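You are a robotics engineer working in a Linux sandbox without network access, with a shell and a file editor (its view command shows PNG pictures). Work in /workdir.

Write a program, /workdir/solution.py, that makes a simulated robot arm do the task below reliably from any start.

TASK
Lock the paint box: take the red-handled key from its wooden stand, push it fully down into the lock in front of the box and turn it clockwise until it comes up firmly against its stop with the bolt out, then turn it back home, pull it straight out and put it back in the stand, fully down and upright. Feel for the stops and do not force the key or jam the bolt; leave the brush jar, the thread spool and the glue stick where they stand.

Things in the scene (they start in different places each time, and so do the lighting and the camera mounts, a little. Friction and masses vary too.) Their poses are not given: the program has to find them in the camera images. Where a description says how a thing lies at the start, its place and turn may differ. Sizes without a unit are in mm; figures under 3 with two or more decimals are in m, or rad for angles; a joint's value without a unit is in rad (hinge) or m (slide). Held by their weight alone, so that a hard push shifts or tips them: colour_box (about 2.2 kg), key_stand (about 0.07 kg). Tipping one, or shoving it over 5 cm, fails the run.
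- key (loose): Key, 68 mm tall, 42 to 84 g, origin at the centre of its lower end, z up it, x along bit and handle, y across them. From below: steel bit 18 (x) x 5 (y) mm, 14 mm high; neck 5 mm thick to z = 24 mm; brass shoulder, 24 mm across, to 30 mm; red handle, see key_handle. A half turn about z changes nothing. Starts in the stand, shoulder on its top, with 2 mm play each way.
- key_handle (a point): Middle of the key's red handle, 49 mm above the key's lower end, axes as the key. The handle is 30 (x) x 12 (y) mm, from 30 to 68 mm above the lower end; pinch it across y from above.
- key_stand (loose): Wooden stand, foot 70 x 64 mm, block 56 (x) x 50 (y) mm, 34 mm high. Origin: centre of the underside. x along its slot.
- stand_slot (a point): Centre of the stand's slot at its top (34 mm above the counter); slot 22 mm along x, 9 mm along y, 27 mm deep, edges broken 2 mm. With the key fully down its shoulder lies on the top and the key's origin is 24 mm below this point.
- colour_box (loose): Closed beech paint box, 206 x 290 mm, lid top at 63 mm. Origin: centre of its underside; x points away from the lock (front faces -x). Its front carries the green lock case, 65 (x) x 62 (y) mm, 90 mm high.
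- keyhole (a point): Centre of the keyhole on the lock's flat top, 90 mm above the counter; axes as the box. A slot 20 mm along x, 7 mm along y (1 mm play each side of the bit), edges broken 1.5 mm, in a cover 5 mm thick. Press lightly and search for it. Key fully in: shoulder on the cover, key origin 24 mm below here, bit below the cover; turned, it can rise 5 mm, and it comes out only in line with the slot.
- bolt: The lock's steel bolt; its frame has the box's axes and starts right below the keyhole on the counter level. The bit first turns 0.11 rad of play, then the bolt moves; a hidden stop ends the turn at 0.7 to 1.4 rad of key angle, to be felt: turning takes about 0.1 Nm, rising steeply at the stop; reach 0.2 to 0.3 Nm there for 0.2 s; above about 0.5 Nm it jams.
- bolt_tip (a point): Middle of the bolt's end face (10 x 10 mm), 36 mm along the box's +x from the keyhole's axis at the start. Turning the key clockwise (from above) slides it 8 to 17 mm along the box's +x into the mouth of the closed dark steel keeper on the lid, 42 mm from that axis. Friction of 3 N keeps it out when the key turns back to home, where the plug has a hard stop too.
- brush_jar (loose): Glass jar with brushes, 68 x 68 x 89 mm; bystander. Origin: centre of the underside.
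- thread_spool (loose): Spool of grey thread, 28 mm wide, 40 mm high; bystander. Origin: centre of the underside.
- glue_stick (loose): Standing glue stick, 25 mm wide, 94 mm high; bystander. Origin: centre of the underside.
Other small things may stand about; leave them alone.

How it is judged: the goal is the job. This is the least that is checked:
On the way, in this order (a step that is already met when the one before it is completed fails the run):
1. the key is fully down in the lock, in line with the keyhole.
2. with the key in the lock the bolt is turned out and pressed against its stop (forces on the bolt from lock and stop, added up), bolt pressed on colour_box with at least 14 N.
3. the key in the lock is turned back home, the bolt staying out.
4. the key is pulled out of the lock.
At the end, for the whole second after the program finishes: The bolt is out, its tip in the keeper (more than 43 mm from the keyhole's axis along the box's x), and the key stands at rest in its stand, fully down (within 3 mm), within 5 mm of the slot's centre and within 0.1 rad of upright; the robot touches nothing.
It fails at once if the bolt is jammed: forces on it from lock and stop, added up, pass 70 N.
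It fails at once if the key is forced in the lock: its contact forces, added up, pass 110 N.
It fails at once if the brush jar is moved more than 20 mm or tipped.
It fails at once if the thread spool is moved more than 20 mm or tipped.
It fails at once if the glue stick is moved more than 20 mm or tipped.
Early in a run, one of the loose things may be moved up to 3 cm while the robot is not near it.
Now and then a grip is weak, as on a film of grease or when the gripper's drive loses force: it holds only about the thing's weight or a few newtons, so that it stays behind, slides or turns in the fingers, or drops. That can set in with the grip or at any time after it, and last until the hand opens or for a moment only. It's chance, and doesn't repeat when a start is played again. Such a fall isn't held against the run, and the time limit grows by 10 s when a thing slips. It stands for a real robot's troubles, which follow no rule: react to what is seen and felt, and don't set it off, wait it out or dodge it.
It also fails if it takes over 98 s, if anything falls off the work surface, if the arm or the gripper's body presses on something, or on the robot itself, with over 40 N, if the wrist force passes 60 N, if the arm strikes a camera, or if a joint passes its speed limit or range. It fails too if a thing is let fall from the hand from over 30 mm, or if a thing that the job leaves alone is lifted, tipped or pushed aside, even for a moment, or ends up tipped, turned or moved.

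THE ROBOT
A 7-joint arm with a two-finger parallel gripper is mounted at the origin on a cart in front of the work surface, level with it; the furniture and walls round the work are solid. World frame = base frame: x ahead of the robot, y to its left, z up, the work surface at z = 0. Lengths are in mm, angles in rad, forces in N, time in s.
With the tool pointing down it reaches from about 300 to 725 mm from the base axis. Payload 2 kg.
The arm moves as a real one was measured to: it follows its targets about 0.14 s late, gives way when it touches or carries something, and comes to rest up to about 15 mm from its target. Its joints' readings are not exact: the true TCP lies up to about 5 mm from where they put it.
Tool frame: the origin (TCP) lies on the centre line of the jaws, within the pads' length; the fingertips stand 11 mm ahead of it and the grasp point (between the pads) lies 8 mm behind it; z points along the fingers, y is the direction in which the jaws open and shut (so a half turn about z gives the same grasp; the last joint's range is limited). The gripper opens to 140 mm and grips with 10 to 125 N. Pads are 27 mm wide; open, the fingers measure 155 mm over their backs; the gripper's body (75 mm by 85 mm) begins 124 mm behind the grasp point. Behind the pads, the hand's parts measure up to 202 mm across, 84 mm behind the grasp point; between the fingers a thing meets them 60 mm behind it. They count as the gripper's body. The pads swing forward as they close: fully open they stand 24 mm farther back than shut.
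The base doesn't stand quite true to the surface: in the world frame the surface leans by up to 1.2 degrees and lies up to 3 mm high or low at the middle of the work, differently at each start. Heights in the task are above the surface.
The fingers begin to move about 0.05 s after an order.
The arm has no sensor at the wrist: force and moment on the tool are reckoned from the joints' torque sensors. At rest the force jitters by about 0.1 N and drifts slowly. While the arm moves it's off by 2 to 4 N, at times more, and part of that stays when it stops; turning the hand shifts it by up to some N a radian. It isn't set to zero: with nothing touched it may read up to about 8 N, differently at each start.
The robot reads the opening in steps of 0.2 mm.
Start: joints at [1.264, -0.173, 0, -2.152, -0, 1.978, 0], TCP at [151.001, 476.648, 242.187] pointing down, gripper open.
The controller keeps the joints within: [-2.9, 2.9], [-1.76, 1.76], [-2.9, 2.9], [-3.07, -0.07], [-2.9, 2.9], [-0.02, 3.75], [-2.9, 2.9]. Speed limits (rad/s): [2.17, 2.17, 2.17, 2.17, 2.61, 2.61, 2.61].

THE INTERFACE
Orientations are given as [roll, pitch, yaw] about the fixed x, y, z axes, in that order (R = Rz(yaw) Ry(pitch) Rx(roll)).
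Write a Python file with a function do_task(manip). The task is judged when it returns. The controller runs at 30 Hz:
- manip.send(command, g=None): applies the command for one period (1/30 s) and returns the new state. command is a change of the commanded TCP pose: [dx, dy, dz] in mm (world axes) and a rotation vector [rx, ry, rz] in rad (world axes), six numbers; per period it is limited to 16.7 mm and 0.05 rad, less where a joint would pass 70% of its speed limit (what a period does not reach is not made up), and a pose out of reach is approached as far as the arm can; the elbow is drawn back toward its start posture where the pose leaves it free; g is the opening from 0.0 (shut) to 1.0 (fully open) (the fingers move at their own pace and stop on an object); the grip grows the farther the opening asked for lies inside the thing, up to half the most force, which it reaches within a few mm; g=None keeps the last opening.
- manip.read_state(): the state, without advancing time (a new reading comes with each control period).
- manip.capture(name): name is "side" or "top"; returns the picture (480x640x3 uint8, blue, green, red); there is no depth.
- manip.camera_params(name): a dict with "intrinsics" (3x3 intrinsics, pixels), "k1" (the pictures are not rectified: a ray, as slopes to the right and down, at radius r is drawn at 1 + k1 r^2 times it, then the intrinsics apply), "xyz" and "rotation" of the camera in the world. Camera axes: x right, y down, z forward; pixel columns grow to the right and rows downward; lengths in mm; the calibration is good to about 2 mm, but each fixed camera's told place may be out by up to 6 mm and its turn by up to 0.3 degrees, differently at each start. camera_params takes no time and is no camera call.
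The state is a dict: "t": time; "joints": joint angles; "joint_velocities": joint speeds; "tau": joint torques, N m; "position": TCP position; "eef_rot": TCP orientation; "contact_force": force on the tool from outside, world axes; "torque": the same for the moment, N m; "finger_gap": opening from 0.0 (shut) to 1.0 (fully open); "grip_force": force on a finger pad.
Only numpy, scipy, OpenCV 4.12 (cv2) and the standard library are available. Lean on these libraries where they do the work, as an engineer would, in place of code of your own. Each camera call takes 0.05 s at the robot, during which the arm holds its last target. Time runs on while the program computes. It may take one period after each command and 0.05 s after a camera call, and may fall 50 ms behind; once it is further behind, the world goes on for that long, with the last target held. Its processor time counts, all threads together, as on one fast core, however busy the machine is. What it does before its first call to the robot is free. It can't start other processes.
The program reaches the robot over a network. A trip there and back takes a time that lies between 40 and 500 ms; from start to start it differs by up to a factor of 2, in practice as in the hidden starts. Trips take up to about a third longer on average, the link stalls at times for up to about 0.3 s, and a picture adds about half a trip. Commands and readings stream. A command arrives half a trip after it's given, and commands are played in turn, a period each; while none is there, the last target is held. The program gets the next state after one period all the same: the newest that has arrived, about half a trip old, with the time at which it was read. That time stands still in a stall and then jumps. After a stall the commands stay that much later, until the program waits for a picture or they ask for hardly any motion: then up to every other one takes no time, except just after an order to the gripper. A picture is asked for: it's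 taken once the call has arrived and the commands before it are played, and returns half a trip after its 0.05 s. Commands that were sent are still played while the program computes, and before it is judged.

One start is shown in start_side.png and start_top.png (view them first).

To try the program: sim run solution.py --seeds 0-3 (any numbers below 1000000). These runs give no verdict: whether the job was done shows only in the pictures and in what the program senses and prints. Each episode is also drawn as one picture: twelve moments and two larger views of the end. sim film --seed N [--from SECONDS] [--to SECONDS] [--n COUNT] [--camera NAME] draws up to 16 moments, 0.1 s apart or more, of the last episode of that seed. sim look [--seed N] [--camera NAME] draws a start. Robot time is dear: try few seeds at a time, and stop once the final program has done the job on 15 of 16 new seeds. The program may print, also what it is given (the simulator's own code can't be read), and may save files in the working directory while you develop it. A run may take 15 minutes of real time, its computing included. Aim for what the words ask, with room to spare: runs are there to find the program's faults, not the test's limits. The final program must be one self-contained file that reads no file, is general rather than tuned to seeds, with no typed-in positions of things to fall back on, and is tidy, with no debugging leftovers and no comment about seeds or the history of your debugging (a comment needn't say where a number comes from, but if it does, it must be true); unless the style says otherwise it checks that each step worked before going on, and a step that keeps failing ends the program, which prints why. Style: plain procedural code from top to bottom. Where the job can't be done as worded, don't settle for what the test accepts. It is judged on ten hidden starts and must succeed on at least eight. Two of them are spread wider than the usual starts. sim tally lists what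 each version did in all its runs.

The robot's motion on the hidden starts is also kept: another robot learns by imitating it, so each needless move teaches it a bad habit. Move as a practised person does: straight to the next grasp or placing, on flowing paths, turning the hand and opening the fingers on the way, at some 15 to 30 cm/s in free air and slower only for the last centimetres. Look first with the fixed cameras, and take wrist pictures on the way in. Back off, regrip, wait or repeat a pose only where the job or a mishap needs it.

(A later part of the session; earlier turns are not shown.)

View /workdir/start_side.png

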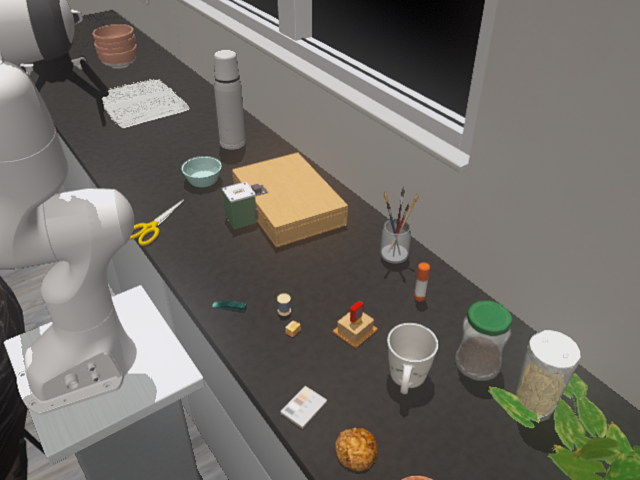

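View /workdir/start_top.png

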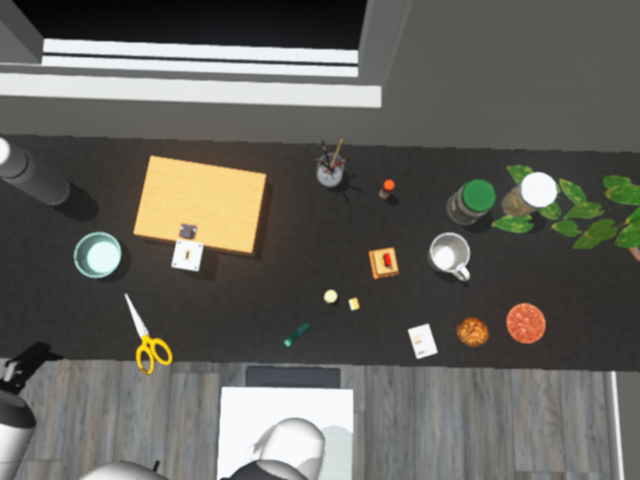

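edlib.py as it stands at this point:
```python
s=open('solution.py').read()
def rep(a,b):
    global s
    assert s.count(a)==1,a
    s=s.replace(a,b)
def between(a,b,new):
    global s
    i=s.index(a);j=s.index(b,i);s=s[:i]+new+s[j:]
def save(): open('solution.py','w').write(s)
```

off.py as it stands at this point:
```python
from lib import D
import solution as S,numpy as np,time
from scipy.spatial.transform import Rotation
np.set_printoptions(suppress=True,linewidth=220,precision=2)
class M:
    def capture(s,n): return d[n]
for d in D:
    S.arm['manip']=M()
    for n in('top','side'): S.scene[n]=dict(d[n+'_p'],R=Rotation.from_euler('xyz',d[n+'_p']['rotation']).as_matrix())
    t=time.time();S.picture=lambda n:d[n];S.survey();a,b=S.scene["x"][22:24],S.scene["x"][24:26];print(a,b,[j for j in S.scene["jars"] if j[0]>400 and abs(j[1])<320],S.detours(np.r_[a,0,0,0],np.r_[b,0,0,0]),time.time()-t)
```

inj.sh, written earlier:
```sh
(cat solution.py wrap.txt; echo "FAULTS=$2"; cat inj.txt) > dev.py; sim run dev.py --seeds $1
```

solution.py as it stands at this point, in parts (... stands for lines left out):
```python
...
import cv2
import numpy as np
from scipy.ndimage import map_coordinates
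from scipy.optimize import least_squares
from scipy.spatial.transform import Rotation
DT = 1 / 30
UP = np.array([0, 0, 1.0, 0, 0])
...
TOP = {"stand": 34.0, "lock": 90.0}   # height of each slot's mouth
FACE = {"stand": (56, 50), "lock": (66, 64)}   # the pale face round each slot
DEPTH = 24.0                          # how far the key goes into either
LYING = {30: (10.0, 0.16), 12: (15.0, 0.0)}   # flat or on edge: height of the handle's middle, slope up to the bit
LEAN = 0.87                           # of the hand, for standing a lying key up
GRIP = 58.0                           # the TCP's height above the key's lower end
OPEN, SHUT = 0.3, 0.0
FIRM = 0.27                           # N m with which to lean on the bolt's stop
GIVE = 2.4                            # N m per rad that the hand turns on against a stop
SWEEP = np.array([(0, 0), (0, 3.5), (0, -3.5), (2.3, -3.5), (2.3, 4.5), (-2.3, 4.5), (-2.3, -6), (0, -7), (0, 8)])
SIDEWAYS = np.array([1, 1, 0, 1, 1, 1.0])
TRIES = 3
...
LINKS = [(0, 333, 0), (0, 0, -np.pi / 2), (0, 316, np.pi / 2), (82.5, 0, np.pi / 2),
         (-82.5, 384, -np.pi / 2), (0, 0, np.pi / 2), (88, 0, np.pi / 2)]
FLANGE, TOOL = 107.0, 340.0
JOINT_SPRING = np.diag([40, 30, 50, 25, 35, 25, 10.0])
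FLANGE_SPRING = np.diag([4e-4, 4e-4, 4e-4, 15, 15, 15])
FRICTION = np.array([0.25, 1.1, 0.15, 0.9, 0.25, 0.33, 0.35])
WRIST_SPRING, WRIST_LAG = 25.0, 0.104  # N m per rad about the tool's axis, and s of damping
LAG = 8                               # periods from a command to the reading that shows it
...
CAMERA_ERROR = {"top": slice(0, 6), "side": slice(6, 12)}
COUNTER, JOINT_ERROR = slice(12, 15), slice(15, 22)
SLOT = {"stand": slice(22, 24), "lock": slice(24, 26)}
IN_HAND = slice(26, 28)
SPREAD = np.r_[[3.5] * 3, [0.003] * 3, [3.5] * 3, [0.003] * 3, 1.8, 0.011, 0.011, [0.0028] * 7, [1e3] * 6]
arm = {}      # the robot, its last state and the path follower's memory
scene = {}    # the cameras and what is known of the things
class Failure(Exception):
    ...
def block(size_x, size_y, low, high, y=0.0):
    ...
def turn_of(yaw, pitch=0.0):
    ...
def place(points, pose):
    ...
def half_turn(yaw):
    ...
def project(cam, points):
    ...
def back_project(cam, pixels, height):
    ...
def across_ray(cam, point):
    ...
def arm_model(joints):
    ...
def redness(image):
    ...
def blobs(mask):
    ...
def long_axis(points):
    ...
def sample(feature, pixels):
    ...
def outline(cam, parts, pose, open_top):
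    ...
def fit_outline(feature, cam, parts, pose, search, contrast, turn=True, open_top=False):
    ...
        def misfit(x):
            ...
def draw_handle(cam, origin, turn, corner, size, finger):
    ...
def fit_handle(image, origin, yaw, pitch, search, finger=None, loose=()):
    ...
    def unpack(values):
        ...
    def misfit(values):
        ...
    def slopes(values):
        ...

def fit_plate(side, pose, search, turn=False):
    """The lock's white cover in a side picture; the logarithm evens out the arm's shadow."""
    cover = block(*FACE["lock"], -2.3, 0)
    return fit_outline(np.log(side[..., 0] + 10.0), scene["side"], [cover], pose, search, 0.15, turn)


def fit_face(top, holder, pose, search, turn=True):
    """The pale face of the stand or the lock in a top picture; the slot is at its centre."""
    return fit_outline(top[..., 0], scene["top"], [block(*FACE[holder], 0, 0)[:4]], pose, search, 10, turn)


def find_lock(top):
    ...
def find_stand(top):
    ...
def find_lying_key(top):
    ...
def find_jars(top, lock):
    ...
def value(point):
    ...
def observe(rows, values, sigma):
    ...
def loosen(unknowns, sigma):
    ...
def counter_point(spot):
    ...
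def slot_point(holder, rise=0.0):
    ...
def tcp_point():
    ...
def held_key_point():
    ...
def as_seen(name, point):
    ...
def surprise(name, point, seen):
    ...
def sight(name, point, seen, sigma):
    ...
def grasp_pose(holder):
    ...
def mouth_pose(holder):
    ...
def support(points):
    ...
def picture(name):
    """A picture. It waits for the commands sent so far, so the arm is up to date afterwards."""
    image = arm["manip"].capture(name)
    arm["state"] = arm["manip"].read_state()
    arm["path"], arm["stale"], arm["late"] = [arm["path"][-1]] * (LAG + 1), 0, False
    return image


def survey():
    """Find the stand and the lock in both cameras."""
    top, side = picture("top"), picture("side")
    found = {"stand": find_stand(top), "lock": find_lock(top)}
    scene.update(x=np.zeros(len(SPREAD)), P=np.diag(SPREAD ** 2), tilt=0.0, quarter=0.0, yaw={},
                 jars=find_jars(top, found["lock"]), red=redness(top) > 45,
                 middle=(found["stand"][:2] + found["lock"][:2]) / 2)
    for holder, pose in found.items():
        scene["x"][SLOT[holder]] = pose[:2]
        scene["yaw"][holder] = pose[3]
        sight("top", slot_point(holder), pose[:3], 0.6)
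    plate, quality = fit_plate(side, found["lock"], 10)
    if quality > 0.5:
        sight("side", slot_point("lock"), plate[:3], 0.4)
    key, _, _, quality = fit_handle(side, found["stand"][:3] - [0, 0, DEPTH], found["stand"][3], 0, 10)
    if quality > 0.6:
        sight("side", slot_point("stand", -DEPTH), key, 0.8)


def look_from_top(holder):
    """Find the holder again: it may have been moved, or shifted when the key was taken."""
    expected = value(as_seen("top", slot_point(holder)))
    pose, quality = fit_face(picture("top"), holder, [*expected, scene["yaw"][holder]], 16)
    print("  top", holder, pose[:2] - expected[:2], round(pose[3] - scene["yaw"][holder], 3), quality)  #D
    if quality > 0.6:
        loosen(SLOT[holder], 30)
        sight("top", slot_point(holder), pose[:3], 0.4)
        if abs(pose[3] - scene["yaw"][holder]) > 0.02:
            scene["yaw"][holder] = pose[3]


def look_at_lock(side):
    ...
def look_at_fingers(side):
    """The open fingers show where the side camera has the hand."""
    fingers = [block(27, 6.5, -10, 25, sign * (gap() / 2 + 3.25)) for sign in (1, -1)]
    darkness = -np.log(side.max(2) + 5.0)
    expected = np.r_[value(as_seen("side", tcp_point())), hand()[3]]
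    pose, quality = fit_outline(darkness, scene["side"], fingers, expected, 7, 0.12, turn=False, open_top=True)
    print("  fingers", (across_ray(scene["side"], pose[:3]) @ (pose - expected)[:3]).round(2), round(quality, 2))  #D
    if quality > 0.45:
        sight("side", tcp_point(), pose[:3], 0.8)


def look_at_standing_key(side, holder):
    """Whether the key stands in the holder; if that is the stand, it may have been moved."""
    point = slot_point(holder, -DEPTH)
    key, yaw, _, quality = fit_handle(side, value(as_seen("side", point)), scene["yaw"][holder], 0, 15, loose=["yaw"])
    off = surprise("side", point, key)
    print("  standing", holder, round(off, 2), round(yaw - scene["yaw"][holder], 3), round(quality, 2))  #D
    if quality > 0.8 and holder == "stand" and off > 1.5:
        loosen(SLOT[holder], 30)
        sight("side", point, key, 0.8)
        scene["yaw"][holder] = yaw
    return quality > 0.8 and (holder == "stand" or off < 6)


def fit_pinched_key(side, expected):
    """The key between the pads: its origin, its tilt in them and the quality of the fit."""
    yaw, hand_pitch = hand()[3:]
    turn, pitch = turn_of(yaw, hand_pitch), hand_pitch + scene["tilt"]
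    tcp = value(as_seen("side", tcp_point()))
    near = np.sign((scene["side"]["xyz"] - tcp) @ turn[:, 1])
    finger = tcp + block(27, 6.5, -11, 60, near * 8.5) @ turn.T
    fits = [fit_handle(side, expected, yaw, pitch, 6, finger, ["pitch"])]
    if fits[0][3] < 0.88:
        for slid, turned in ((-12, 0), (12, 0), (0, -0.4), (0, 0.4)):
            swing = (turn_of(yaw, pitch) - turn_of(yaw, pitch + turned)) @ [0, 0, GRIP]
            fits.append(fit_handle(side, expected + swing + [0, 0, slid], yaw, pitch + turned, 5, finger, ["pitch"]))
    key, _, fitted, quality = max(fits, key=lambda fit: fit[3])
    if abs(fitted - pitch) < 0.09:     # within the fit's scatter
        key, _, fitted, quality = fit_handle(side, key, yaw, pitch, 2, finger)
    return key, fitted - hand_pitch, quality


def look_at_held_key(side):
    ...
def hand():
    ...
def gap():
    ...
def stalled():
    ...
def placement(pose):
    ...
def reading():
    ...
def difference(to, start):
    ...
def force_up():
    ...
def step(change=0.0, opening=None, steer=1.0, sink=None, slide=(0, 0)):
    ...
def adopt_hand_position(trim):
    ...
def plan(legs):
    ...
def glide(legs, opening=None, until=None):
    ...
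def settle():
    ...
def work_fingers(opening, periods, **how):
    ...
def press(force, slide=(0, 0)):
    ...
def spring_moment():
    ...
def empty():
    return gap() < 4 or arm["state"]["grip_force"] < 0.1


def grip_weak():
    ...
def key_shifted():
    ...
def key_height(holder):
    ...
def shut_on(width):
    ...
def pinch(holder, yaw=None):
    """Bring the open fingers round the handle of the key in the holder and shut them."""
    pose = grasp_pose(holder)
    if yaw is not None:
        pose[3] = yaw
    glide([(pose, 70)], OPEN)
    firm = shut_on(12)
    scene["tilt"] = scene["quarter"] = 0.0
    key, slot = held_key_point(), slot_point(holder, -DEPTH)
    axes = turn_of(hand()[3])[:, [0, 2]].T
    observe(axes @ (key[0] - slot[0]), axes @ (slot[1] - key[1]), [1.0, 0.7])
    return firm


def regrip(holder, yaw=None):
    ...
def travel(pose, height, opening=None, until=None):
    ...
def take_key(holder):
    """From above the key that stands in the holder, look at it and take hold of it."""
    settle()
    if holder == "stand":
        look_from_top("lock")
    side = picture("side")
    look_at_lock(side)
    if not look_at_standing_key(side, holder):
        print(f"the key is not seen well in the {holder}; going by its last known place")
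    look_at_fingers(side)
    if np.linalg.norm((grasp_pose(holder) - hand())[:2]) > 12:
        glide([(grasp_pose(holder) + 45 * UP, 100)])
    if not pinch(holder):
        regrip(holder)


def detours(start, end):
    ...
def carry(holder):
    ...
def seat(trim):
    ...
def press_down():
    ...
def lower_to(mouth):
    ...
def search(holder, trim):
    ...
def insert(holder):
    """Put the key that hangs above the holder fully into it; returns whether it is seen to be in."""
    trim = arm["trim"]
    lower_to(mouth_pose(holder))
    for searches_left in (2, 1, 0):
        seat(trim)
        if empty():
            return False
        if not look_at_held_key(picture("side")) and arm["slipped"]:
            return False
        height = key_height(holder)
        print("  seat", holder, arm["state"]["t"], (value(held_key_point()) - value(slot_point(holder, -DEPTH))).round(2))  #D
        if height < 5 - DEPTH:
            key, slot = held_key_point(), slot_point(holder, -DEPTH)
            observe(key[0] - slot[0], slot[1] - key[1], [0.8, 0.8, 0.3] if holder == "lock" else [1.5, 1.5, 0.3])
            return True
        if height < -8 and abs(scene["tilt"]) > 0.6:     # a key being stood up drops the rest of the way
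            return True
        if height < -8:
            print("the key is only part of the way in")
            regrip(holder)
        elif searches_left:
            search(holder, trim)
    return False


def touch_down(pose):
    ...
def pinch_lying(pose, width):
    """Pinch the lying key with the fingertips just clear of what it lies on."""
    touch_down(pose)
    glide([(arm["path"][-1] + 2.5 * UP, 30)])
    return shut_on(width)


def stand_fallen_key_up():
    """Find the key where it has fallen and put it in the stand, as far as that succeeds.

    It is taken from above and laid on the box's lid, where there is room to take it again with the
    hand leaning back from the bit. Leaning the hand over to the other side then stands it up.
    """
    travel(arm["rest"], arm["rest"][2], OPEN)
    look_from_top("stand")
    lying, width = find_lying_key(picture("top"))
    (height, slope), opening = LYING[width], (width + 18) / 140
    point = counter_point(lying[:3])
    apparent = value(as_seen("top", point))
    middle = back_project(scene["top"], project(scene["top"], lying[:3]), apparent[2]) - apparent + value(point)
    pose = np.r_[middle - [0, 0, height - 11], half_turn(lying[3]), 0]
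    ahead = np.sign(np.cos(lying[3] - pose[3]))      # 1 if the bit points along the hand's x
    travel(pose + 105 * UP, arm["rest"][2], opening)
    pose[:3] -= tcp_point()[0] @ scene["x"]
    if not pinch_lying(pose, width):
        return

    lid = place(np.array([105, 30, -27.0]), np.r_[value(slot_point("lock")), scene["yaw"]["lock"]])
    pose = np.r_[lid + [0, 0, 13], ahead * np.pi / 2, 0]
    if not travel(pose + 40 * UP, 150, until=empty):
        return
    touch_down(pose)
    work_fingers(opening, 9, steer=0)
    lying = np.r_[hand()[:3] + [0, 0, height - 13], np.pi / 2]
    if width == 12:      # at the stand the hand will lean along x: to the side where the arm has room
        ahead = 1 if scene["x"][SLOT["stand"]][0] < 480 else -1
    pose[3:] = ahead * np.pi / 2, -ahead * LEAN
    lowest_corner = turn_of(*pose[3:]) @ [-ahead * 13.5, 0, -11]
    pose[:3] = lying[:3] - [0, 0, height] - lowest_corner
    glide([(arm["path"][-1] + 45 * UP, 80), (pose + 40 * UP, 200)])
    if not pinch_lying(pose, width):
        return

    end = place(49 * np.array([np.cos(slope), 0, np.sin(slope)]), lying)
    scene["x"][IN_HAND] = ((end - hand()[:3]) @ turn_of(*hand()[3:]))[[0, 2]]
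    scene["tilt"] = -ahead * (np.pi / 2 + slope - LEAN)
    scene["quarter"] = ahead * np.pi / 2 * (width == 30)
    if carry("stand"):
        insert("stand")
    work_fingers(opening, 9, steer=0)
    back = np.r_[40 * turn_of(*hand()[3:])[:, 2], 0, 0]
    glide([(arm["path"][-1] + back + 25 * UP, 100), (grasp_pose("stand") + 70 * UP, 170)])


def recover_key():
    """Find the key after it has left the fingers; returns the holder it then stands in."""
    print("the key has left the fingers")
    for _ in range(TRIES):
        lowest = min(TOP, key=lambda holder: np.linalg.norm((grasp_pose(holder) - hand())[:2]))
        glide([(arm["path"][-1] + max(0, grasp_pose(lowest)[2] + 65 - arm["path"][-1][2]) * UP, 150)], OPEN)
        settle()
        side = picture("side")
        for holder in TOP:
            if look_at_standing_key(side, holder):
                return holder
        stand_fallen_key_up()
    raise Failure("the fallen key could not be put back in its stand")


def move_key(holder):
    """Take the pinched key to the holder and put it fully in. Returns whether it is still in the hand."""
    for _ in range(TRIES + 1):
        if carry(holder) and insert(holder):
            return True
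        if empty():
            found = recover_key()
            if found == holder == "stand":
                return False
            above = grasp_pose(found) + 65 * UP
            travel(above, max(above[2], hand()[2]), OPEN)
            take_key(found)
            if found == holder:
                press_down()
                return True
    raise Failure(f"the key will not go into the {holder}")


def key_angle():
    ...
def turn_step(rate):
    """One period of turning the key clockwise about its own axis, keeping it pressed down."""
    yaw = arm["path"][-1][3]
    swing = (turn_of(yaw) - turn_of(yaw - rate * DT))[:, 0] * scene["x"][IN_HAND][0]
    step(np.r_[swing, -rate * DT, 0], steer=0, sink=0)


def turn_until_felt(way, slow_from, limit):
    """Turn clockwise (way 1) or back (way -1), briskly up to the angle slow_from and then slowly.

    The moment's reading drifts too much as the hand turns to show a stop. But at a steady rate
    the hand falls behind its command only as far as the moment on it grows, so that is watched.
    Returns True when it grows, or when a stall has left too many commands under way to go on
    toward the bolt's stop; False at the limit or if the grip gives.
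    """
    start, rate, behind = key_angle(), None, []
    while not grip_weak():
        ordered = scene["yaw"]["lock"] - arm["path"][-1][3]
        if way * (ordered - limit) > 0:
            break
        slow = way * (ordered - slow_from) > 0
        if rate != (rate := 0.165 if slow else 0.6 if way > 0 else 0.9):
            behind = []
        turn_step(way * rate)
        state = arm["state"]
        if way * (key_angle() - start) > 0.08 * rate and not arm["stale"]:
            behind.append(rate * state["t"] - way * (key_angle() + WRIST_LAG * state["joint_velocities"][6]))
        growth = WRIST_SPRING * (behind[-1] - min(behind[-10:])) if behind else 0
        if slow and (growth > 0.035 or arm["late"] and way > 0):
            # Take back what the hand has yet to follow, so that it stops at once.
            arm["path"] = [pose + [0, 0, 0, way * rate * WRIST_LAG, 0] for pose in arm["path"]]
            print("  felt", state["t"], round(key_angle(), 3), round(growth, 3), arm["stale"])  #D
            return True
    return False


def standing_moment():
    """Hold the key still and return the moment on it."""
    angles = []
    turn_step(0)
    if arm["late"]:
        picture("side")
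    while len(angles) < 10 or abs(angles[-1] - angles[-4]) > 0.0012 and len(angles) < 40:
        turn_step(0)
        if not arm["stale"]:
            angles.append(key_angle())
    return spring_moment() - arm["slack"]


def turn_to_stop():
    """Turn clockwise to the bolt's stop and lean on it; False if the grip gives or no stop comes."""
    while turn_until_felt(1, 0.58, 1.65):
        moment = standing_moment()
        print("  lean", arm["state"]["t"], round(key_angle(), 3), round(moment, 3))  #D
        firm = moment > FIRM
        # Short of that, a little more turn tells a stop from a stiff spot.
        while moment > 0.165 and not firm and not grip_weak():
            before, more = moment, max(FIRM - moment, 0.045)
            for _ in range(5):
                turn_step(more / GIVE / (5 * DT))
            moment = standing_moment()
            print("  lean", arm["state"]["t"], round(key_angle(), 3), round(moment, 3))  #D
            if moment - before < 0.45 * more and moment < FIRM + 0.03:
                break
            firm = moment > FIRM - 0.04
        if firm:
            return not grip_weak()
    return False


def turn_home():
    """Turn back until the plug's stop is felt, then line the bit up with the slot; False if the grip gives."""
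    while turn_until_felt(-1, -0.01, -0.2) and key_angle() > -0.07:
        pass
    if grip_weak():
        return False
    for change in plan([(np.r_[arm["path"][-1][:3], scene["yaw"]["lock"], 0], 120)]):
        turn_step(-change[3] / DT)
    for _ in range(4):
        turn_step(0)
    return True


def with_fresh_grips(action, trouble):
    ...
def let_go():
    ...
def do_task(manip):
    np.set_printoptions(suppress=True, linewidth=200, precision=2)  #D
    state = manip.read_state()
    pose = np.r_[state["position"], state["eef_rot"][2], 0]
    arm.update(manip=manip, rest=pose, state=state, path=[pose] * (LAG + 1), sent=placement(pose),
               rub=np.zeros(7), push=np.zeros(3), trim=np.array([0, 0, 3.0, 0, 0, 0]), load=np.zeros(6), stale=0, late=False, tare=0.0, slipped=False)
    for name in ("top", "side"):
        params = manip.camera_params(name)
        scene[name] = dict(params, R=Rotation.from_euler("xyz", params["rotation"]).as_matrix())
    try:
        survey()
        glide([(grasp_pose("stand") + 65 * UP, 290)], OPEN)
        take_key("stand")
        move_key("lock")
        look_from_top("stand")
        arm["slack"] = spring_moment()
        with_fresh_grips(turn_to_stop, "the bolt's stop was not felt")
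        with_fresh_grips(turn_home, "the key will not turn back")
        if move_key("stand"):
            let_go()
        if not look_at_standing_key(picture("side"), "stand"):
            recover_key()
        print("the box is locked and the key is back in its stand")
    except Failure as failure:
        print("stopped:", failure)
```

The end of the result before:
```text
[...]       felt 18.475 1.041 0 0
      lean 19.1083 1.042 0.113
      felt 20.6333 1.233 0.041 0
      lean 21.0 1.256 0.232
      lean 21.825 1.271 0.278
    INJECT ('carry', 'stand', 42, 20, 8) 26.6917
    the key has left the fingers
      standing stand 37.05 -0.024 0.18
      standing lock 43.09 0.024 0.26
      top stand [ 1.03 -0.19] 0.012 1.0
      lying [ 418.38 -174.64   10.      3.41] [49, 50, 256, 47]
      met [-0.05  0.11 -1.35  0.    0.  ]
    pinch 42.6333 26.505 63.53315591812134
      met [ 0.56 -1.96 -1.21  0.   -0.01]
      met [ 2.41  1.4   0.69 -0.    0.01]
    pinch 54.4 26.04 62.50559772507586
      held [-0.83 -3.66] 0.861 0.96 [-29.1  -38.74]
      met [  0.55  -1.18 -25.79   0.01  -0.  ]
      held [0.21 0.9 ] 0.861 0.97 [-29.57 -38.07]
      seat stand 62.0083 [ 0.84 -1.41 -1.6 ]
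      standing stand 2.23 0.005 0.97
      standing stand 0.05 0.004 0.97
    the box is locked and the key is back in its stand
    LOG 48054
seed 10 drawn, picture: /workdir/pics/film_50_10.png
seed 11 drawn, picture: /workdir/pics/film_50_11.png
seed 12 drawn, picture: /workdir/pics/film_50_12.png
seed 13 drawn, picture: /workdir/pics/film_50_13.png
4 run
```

```bash
cd /workdir; cat > ed.py <<'E'
from edlib import *
rep('-2.3, 0)\n','-1.8, 0)\n')
rep("def turn_until_felt(way, slow_from, limit):","def turn_until_felt(way, slow_from, feel_from, limit):")
rep('''        growth = WRIST_SPRING * (behind[-1] - min(behind[-10:])) if behind else 0
''','''        feeling = behind and way * (key_angle() - feel_from) > 0
        growth = WRIST_SPRING * (behind[-1] - min(behind[-10:])) if feeling else 0
''')
rep("turn_until_felt(1, 0.58, 1.65)","turn_until_felt(1, 0.58, 0.5, 1.65)")
rep('''    while turn_until_felt(-1, -0.01, -0.2) and key_angle() > -0.07:
        pass
''','''    turn_until_felt(-1, -0.03, -0.09, -0.25)
''')
save()
E
python3 ed.py; python3 - <<'E'
s=open('/workdir/inj.txt').read()
s=s.replace("where,hold,delay,width,dur=mode","where,hold,delay,width,dur=mode[:5]").replace("    return _snd(s,c,g)","    r=_snd(s,c,g)\n    if len(mode)>5 and st['on'] and r['finger_gap']*140>11: r=dict(r,grip_force=62.)\n    return r")
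open('/workdir/inj.txt','w').write(s)
E
sh inj.sh 10-13 '{58800:("lower_to","lock",3,11.98,999),87474:("lower_to","lock",3,11.98,999,1),74918:("lower_to","stand",3,11.98,999,1),48054:("lower_to","lock",3,11.98,999,1)}' | grep -vE "plate|fingers \["
```

```text
seed 10: ran (35.72 s, 0.12 s of it while the program computed)
  peaks (forces smoothed over 0.04 s; joint_speed as a share of its limit): {'wrist_N': 10.22, 'joint_speed': 0.38}
  printed:
      top lock [  7.   -19.88] -0.005 1.0
      standing stand 0.45 0.023 0.97
    pinch 7.0417 9.455 62.15208292007446
      held [0.01 0.61] 0.0 0.96 [  0.39 -52.51]
    INJECT ('lower_to', 'lock', 3, 11.98, 999) 10.8
      met [ 1.59  0.35 -9.49  0.   -0.  ]
      held [-0.83  8.96] 0.0 0.96 [ -0.13 -41.12]
      seat lock 13.3667 [ 1.24  0.37 25.8 ]
      search [-1.95 -1.67  0.08 -0.    0.  ]
      drop [ 3.41  0.   -2.86 -0.01 -0.01]
      held [-0.06  0.15] 0.0 0.97 [ -0.16 -41.62]
      seat lock 15.8667 [1.59 0.69 0.38]
      top stand [-0.35  0.65] -0.007 1.0
    taking a fresh grip on the key in the lock
    pinch 17.4833 8.835 61.302741918331094
      felt 22.35 1.103 0.046 0
      lean 22.7167 1.132 0.198
      lean 23.3583 1.155 0.282
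      felt 25.7583 -0.15 0.036 0
      held [-0.11 -0.42] 0.0 0.95 [ -2.37 -60.8 ]
      met [  0.79  -0.52 -24.99   0.    -0.  ]
      held [0.18 1.08] 0.0 0.95 [ -1.87 -60.15]
      seat stand 32.8667 [ 1.26 -0.15 -0.51]
      standing stand 0.57 0.028 0.98
    the box is locked and the key is back in its stand
    LOG 58800
seed 11: ran (38.9 s, 0.43 s of it while the program computed)
  peaks (forces smoothed over 0.04 s; joint_speed as a share of its limit): {'wrist_N': 22.49, 'joint_speed': 0.34}
  printed:
      top lock [-8.24 25.41] -0.005 1.0
      standing stand 0.58 0.034 0.97
    pinch 7.4167 8.68 62.64828443527222
      held [ 1.52 -2.42] 0.0 0.95 [  0.72 -58.64]
    INJECT ('lower_to', 'lock', 3, 11.98, 999, 1) 10.9917
      met [ -2.04  -0.91 -20.65  -0.     0.  ]
      held [ 2.68 17.98] 0.0 0.9 [  4.39 -37.33]
      seat lock 14.4417 [ 1.38 -1.58 24.46]
      search [-1.84  0.94  0.29  0.   -0.  ]
      drop [ -2.97   1.28 -11.28  -0.    -0.  ]
      held [2.96 0.46] 0.0 0.96 [  6.95 -37.94]
      seat lock 16.8 [1.47 0.52 0.19]
      top stand [-0.76 -0.95] -0.004 1.0
    taking a fresh grip on the key in the lock
    pinch 18.5417 8.68 63.03416132926941
      felt 20.175 0.361 0 0
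      lean 20.8917 0.555 0.241
      lean 21.475 0.575 0.214
      felt 22.2917 0.664 0.003 2
      lean 22.975 0.706 0.209
      lean 23.625 0.728 0.191
      felt 25.6167 1.012 0.044 0
      lean 26.0 1.039 0.298
      felt 28.225 -0.167 0.163 0
      held [ 0.94 -1.91] 0.0 0.95 [ -0.98 -60.74]
      met [  0.99  -0.33 -25.    -0.    -0.  ]
      held [-0.17  0.37] 0.0 0.94 [ -1.1  -60.41]
      seat stand 35.925 [ 1.18 -0.33 -0.92]
      standing stand 0.9 0.027 0.96
    the box is locked and the key is back in its stand
    LOG 87474
seed 12: ran (28.03 s, 0.26 s of it while the program computed)
  peaks (forces smoothed over 0.04 s; joint_speed as a share of its limit): {'wrist_N': 6.5, 'joint_speed': 0.34}
  printed:
      top lock [-12.76   9.09] -0.003 1.0
      standing stand 0.49 0.025 0.98
    pinch 6.8583 8.99 61.595964431762695
      held [2.52 0.52] 0.0 0.97 [  0.91 -57.  ]
      met [ -0.    -0.27 -22.37  -0.    -0.  ]
      held [0.24 0.01] 0.0 0.95 [  1.07 -57.04]
      seat lock 13.3333 [ 0.45 -0.18  1.6 ]
      top stand [-0.48 -0.11] -0.001 1.0
      felt 16.3083 0.845 0.039 0
      lean 16.6667 0.866 0.227
      lean 17.2333 0.88 0.281
      felt 19.2417 -0.152 0.04 0
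      held [-1.17 -0.25] 0.0 0.96 [ -0.04 -57.69]
    INJECT ('lower_to', 'stand', 3, 11.98, 999, 1) 23.5167
      met [ 0.67  0.22 -4.08  0.   -0.  ]
      held [ -1.31 -13.49] 0.0 0.97 [ -1.26 -77.01]
      seat stand 25.1917 [0.09 0.48 0.73]
      standing stand 1.13 0.064 0.98
    the box is locked and the key is back in its stand
    LOG 74918
seed 13: ran (40.27 s, 0.33 s of it while the program computed)
  peaks (forces smoothed over 0.04 s; joint_speed as a share of its limit): {'wrist_N': 12.39, 'joint_speed': 0.34}
  printed:
      top lock [ -6.11 -26.79] -0.0 1.0
      standing stand 0.47 0.035 0.98
    pinch 6.6167 8.99 62.0408821105957
      held [2.   0.85] 0.0 0.96 [  0.93 -57.24]
    INJECT ('lower_to', 'lock', 3, 11.98, 999, 1) 10.3
      met [  0.95   1.68 -14.92  -0.    -0.  ]
      held [-0.22 14.04] 0.0 0.81 [  2.37 -40.47]
      seat lock 12.875 [ 2.52  1.57 25.7 ]
      search [-3.26 -3.18  0.14  0.    0.  ]
      drop [-8.46  0.48 -3.8  -0.    0.03]
      held [8.05 2.08] 0.0 0.96 [ 11.25 -41.97]
      seat lock 15.6667 [ 1.73  0.75 -0.87]
      top stand [-0.17  0.43] -0.014 1.0
    taking a fresh grip on the key in the lock
    pinch 17.2917 8.99 61.62904500961304
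      felt 18.65 0.376 0 0
      lean 19.3333 0.562 0.156
      felt 21.5083 0.893 0.009 2
      lean 22.3833 0.935 0.148
      felt 23.0667 1.0 0.003 2
      lean 24.0083 1.043 0.136
      felt 24.0417 1.043 0 0
      lean 24.7917 1.043 0.116
      felt 26.2917 1.232 0.038 0
      lean 26.65 1.256 0.225
      lean 27.325 1.27 0.241
      felt 27.35 1.27 0 0
      lean 27.925 1.271 0.248
      lean 28.4583 1.277 0.286
      felt 31.0167 -0.159 0.067 0
      held [ 0.13 -0.53] 0.0 0.96 [ -1.57 -59.48]
      met [  0.03   0.01 -25.64   0.    -0.  ]
      held [ 0.16 -0.07] 0.0 0.96 [ -1.46 -59.56]
      seat stand 37.4 [ 0.91 -0.28 -1.73]
      standing stand 1.1 -0.004 0.97
    the box is locked and the key is back in its stand
    LOG 48054
seed 10 drawn, picture: /workdir/pics/film_54_10.png
seed 11 drawn, picture: /workdir/pics/film_54_11.png
seed 12 drawn, picture: /workdir/pics/film_54_12.png
seed 13 drawn, picture: /workdir/pics/film_54_13.png
4 run
```

```bash
cd /workdir; cat > ed.py <<'E'
from edlib import *
between("def standing_moment","def turn_home",'''def standing_moment():
    """Hold the key still and return the moment on it."""
    angles = []
    turn_step(0)
    catch_up()
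    while len(angles) < 10 or abs(angles[-1] - angles[-4]) > 0.0012 and len(angles) < 40:
        turn_step(0)
        if not arm["stale"]:
            angles.append(key_angle())
    catch_up()
    return spring_moment() - arm["slack"]


def turn_to_stop():
    """Turn clockwise to the bolt's stop and lean on it; False if the grip gives or no stop comes."""
    while turn_until_felt(1, 0.58, 0.5, 1.65):
        certain = FIRM + 0.08 if arm["late"] or key_angle() < 0.66 else FIRM
        moment = standing_moment()
        print("  lean", arm["state"]["t"], round(key_angle(), 3), round(moment, 3))  #D
        firm = moment > certain
        # Short of that, a little more turn tells a stop from a stiff spot.
        while moment > 0.17 and not firm and not grip_weak():
            before, more = moment, max(FIRM - moment, 0.045)
            for _ in range(5):
                turn_step(more / GIVE / (5 * DT))
            moment = standing_moment()
            print("  lean", arm["state"]["t"], round(key_angle(), 3), round(moment, 3))  #D
            if moment - before < 0.45 * more and moment < FIRM + 0.08:
                break
            firm = moment > FIRM - 0.04
        if firm:
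            print(f"leaned on the bolt's stop at {key_angle():.2f} rad with {moment:.2f} N m")
            return key_angle() > 0.62 and not grip_weak()
    return False


''')
rep('''def survey():''','''def catch_up():
    """After a stall the commands stay late until a picture is waited for."""
    if arm["late"]:
        picture("side")


def survey():''')
rep("def look_from_top(holder):","def look_from_top(top, holder):")
rep('fit_face(picture("top"), holder,','fit_face(top, holder,')
rep('look_from_top("lock")','look_from_top(picture("top"), "lock")')
rep('''        look_from_top("stand")
        arm["slack"]''','''        look_from_top(picture("top"), "stand")
        arm["slack"]''')
rep('''def stand_fallen_key_up():
    """Find the key where it has fallen and''','''def stand_fallen_key_up(top):
    """Find the fallen key in a top picture and''')
rep('''    travel(arm["rest"], arm["rest"][2], OPEN)
    look_from_top("stand")
    lying, width = find_lying_key(picture("top"))
''','''    lying, width = find_lying_key(top)
''')
rep('''        stand_fallen_key_up()
''','''        travel(arm["rest"], arm["rest"][2])
        top = picture("top")
        look_from_top(top, "stand")
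        if key_in_stand_from_top(top):
            return "stand"
        stand_fallen_key_up(top)
''')
rep('''def fit_pinched_key''','''def key_in_stand_from_top(top):
    """Whether a top picture shows a narrow red bar where the standing key's handle would end."""
    pose = np.r_[value(as_seen("top", slot_point("stand", 68 - DEPTH - 5))), scene["yaw"]["stand"]]
    spots = np.array([(x, y, 0) for y in (0, -14, 14) for x in (-7, 0, 7)])
    red = sample(redness(top), project(scene["top"], place(spots, pose)))
    return red[:3].min() > 50 > red[3:].max()


def fit_pinched_key''')
rep('scene["yaw"][holder], 0, 15, loose','scene["yaw"][holder], 0, 18, loose')
rep("    if quality > 0.45:\n",'    if quality > 0.45 and surprise("side", tcp_point(), pose[:3]) < 12:\n')
rep('["grip_force"] < 0.1','["grip_force"] < 0.03')
rep('''            key, slot = held_key_point(), slot_point(holder, -DEPTH)
            observe(key[0] - slot[0], slot[1] - key[1], [0.8''','''            print(f"the key is down in the {holder}, {-height:.1f} mm deep")
            key, slot = held_key_point(), slot_point(holder, -DEPTH)
            observe(key[0] - slot[0], slot[1] - key[1], [0.8''')
rep('''        elif searches_left:
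''','''        elif searches_left:
            print(f"searching for the {holder}'s slot")
''')
rep('''    print("the key has left the fingers")
''','')
rep('''            found = recover_key()
''','''            print("the key has left the fingers")
            found = recover_key()
''')
rep('''        if not look_at_standing_key(picture("side"), "stand"):
            recover_key()
''','''        if not look_at_standing_key(picture("side"), "stand") and recover_key() != "stand":
            raise Failure("the key is not in its stand")
''')
save()
E
python3 ed.py; sed -i 's/S.survey();a,b=.*/S.survey();print(S.key_in_stand_from_top(d["top"]),end=" ")/' off.py; python3 off.py
(cat solution.py wrap.txt; cat <<'E'
_sv=survey
def survey():
    _sv(); k=int(abs(scene["side"]["xyz"][0]*1000))%4; scene["x"][SLOT["stand"]]+=[(-20,-22),(20,22),(-25,16),(25,-16)][k]; scene["yaw"]["stand"]+=0.12
E
) > dev.py; sim run dev.py --seeds 20-22
```

```text
True True True True True True True True True True True True True True seed 20: ran (36.05 s, 0.34 s of it while the program computed)
  peaks (forces smoothed over 0.04 s; joint_speed as a share of its limit): {'wrist_N': 10.74, 'joint_speed': 0.37}
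  printed:
      top lock [ -0.98 -23.17] -0.022 0.9895833333333334
      plate [ 0.17 -0.27] 1.0 0.026
      standing stand 29.5 -0.109 0.99
      fingers [ 2.74 -0.33] 0.69
    pinch 7.625 9.145 61.75421476364136
      plate [ 0.09 -0.04] 0.91 0.034
      held [ 2.59 -1.84] 0.0 0.92 [  2.67 -55.3 ]
      met [-0.86  0.37  1.54 -0.   -0.  ]
      held [ 0.7  -0.41] 0.0 0.93 [  3.13 -55.77]
      seat lock 13.425 [-0.04  0.2  24.96]
    searching for the lock's slot
      search [-0.42 -1.33  0.26  0.    0.  ]
      drop [-1.72  3.85 -3.4  -0.    0.01]
      held [0.7  0.07] 0.0 0.92 [  3.84 -56.29]
      seat lock 15.8833 [1.11 3.71 0.32]
    the key is down in the lock, 23.7 mm deep
      top stand [2.92 0.51] -0.015 1.0
      felt 20.975 1.205 0.04 0
      lean 21.3417 1.224 0.185
      lean 21.9667 1.253 0.272
    leaned on the bolt's stop at 1.25 rad with 0.27 N m
      felt 24.7083 -0.164 0.04 0
      held [-0.2  -0.56] 0.0 0.97 [  3.38 -57.29]
      met [  0.07  -0.06 -25.88   0.    -0.  ]
      held [-0.07  0.19] 0.0 0.97 [  3.42 -57.15]
      seat stand 33.025 [ 1.15 -0.38 -1.81]
    the key is down in the stand, 25.8 mm deep
      standing stand 0.94 0.011 0.99
    the box is locked and the key is back in its stand
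    LOG 78474
seed 21: ran (13.55 s, 0.11 s of it while the program computed)
  peaks (forces smoothed over 0.04 s; joint_speed as a share of its limit): {'wrist_N': 58.9, 'joint_speed': 0.3}
  printed:
      top lock [ 16.12 -25.36] -0.01 1.0
      plate [-0.33 -0.39] 0.94 -0.011
      standing stand 20.28 -0.106 0.71
    the key is not seen well in the stand; going by its last known place
      fingers [ 0.82 -2.03] 0.83
    pinch 7.3667 0.0 11.896785876388094
    taking a fresh grip on the key in the stand
    pinch 8.9 0.0 16.022252570546698
    taking a fresh grip on the key in the stand
    pinch 10.4333 0.0 18.863508193460774
    taking a fresh grip on the key in the stand
    pinch 11.9583 0.0 23.340886574704353
    stopped: no firm grip on the key in the stand
    LOG 51232
seed 22: ran (35.98 s, 0.29 s of it while the program computed)
  peaks (forces smoothed over 0.04 s; joint_speed as a share of its limit): {'wrist_N': 11.72, 'joint_speed': 0.34}
  printed:
      top lock [ 0.   -0.04] -0.006 1.0
      plate [20.37  0.53] 1.0 -0.003
      standing stand 19.95 -0.138 0.95
      fingers [ 0.36 -2.81] 0.95
    pinch 7.475 9.455 61.87682032585144
      plate [ 0.66 -0.62] 0.84 -0.005
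      held [2.2  0.67] 0.0 0.94 [  1.92 -51.52]
      met [  0.29   0.33 -24.72  -0.    -0.  ]
      held [-0.08  1.18] 0.0 0.94 [  1.99 -50.68]
      seat lock 14.1083 [1.14 0.68 0.03]
    the key is down in the lock, 24.0 mm deep
      top stand [-0.24  0.96] 0.017 1.0
    taking a fresh grip on the key in the lock
    pinch 15.6667 8.68 62.239718704317966
      felt 18.4583 0.736 0.035 0
      lean 18.825 0.769 0.167
      felt 18.9 0.769 0 2
      lean 19.7333 0.783 0.159
      felt 20.7083 0.894 0.024 2
      lean 21.4833 0.937 0.129
      felt 23.35 1.195 0.057 0
      lean 23.7167 1.222 0.273
    leaned on the bolt's stop at 1.22 rad with 0.27 N m
      felt 26.25 -0.161 0.064 0
      held [ 0.96 -0.67] 0.0 0.96 [ -0.6  -60.07]
      met [ -0.16   0.35 -23.87   0.    -0.  ]
      held [ 0.17 -0.57] 0.0 0.96 [ -0.64 -60.55]
      seat stand 33.0583 [ 0.63  0.03 -0.39]
    the key is down in the stand, 24.4 mm deep
      standing stand 0.35 0.017 0.97
    the box is locked and the key is back in its stand
    LOG 71980
seed 20 drawn, picture: /workdir/pics/film_57_20.png
seed 21 drawn, picture: /workdir/pics/film_57_21.png
seed 22 drawn, picture: /workdir/pics/film_57_22.png
3 run
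```

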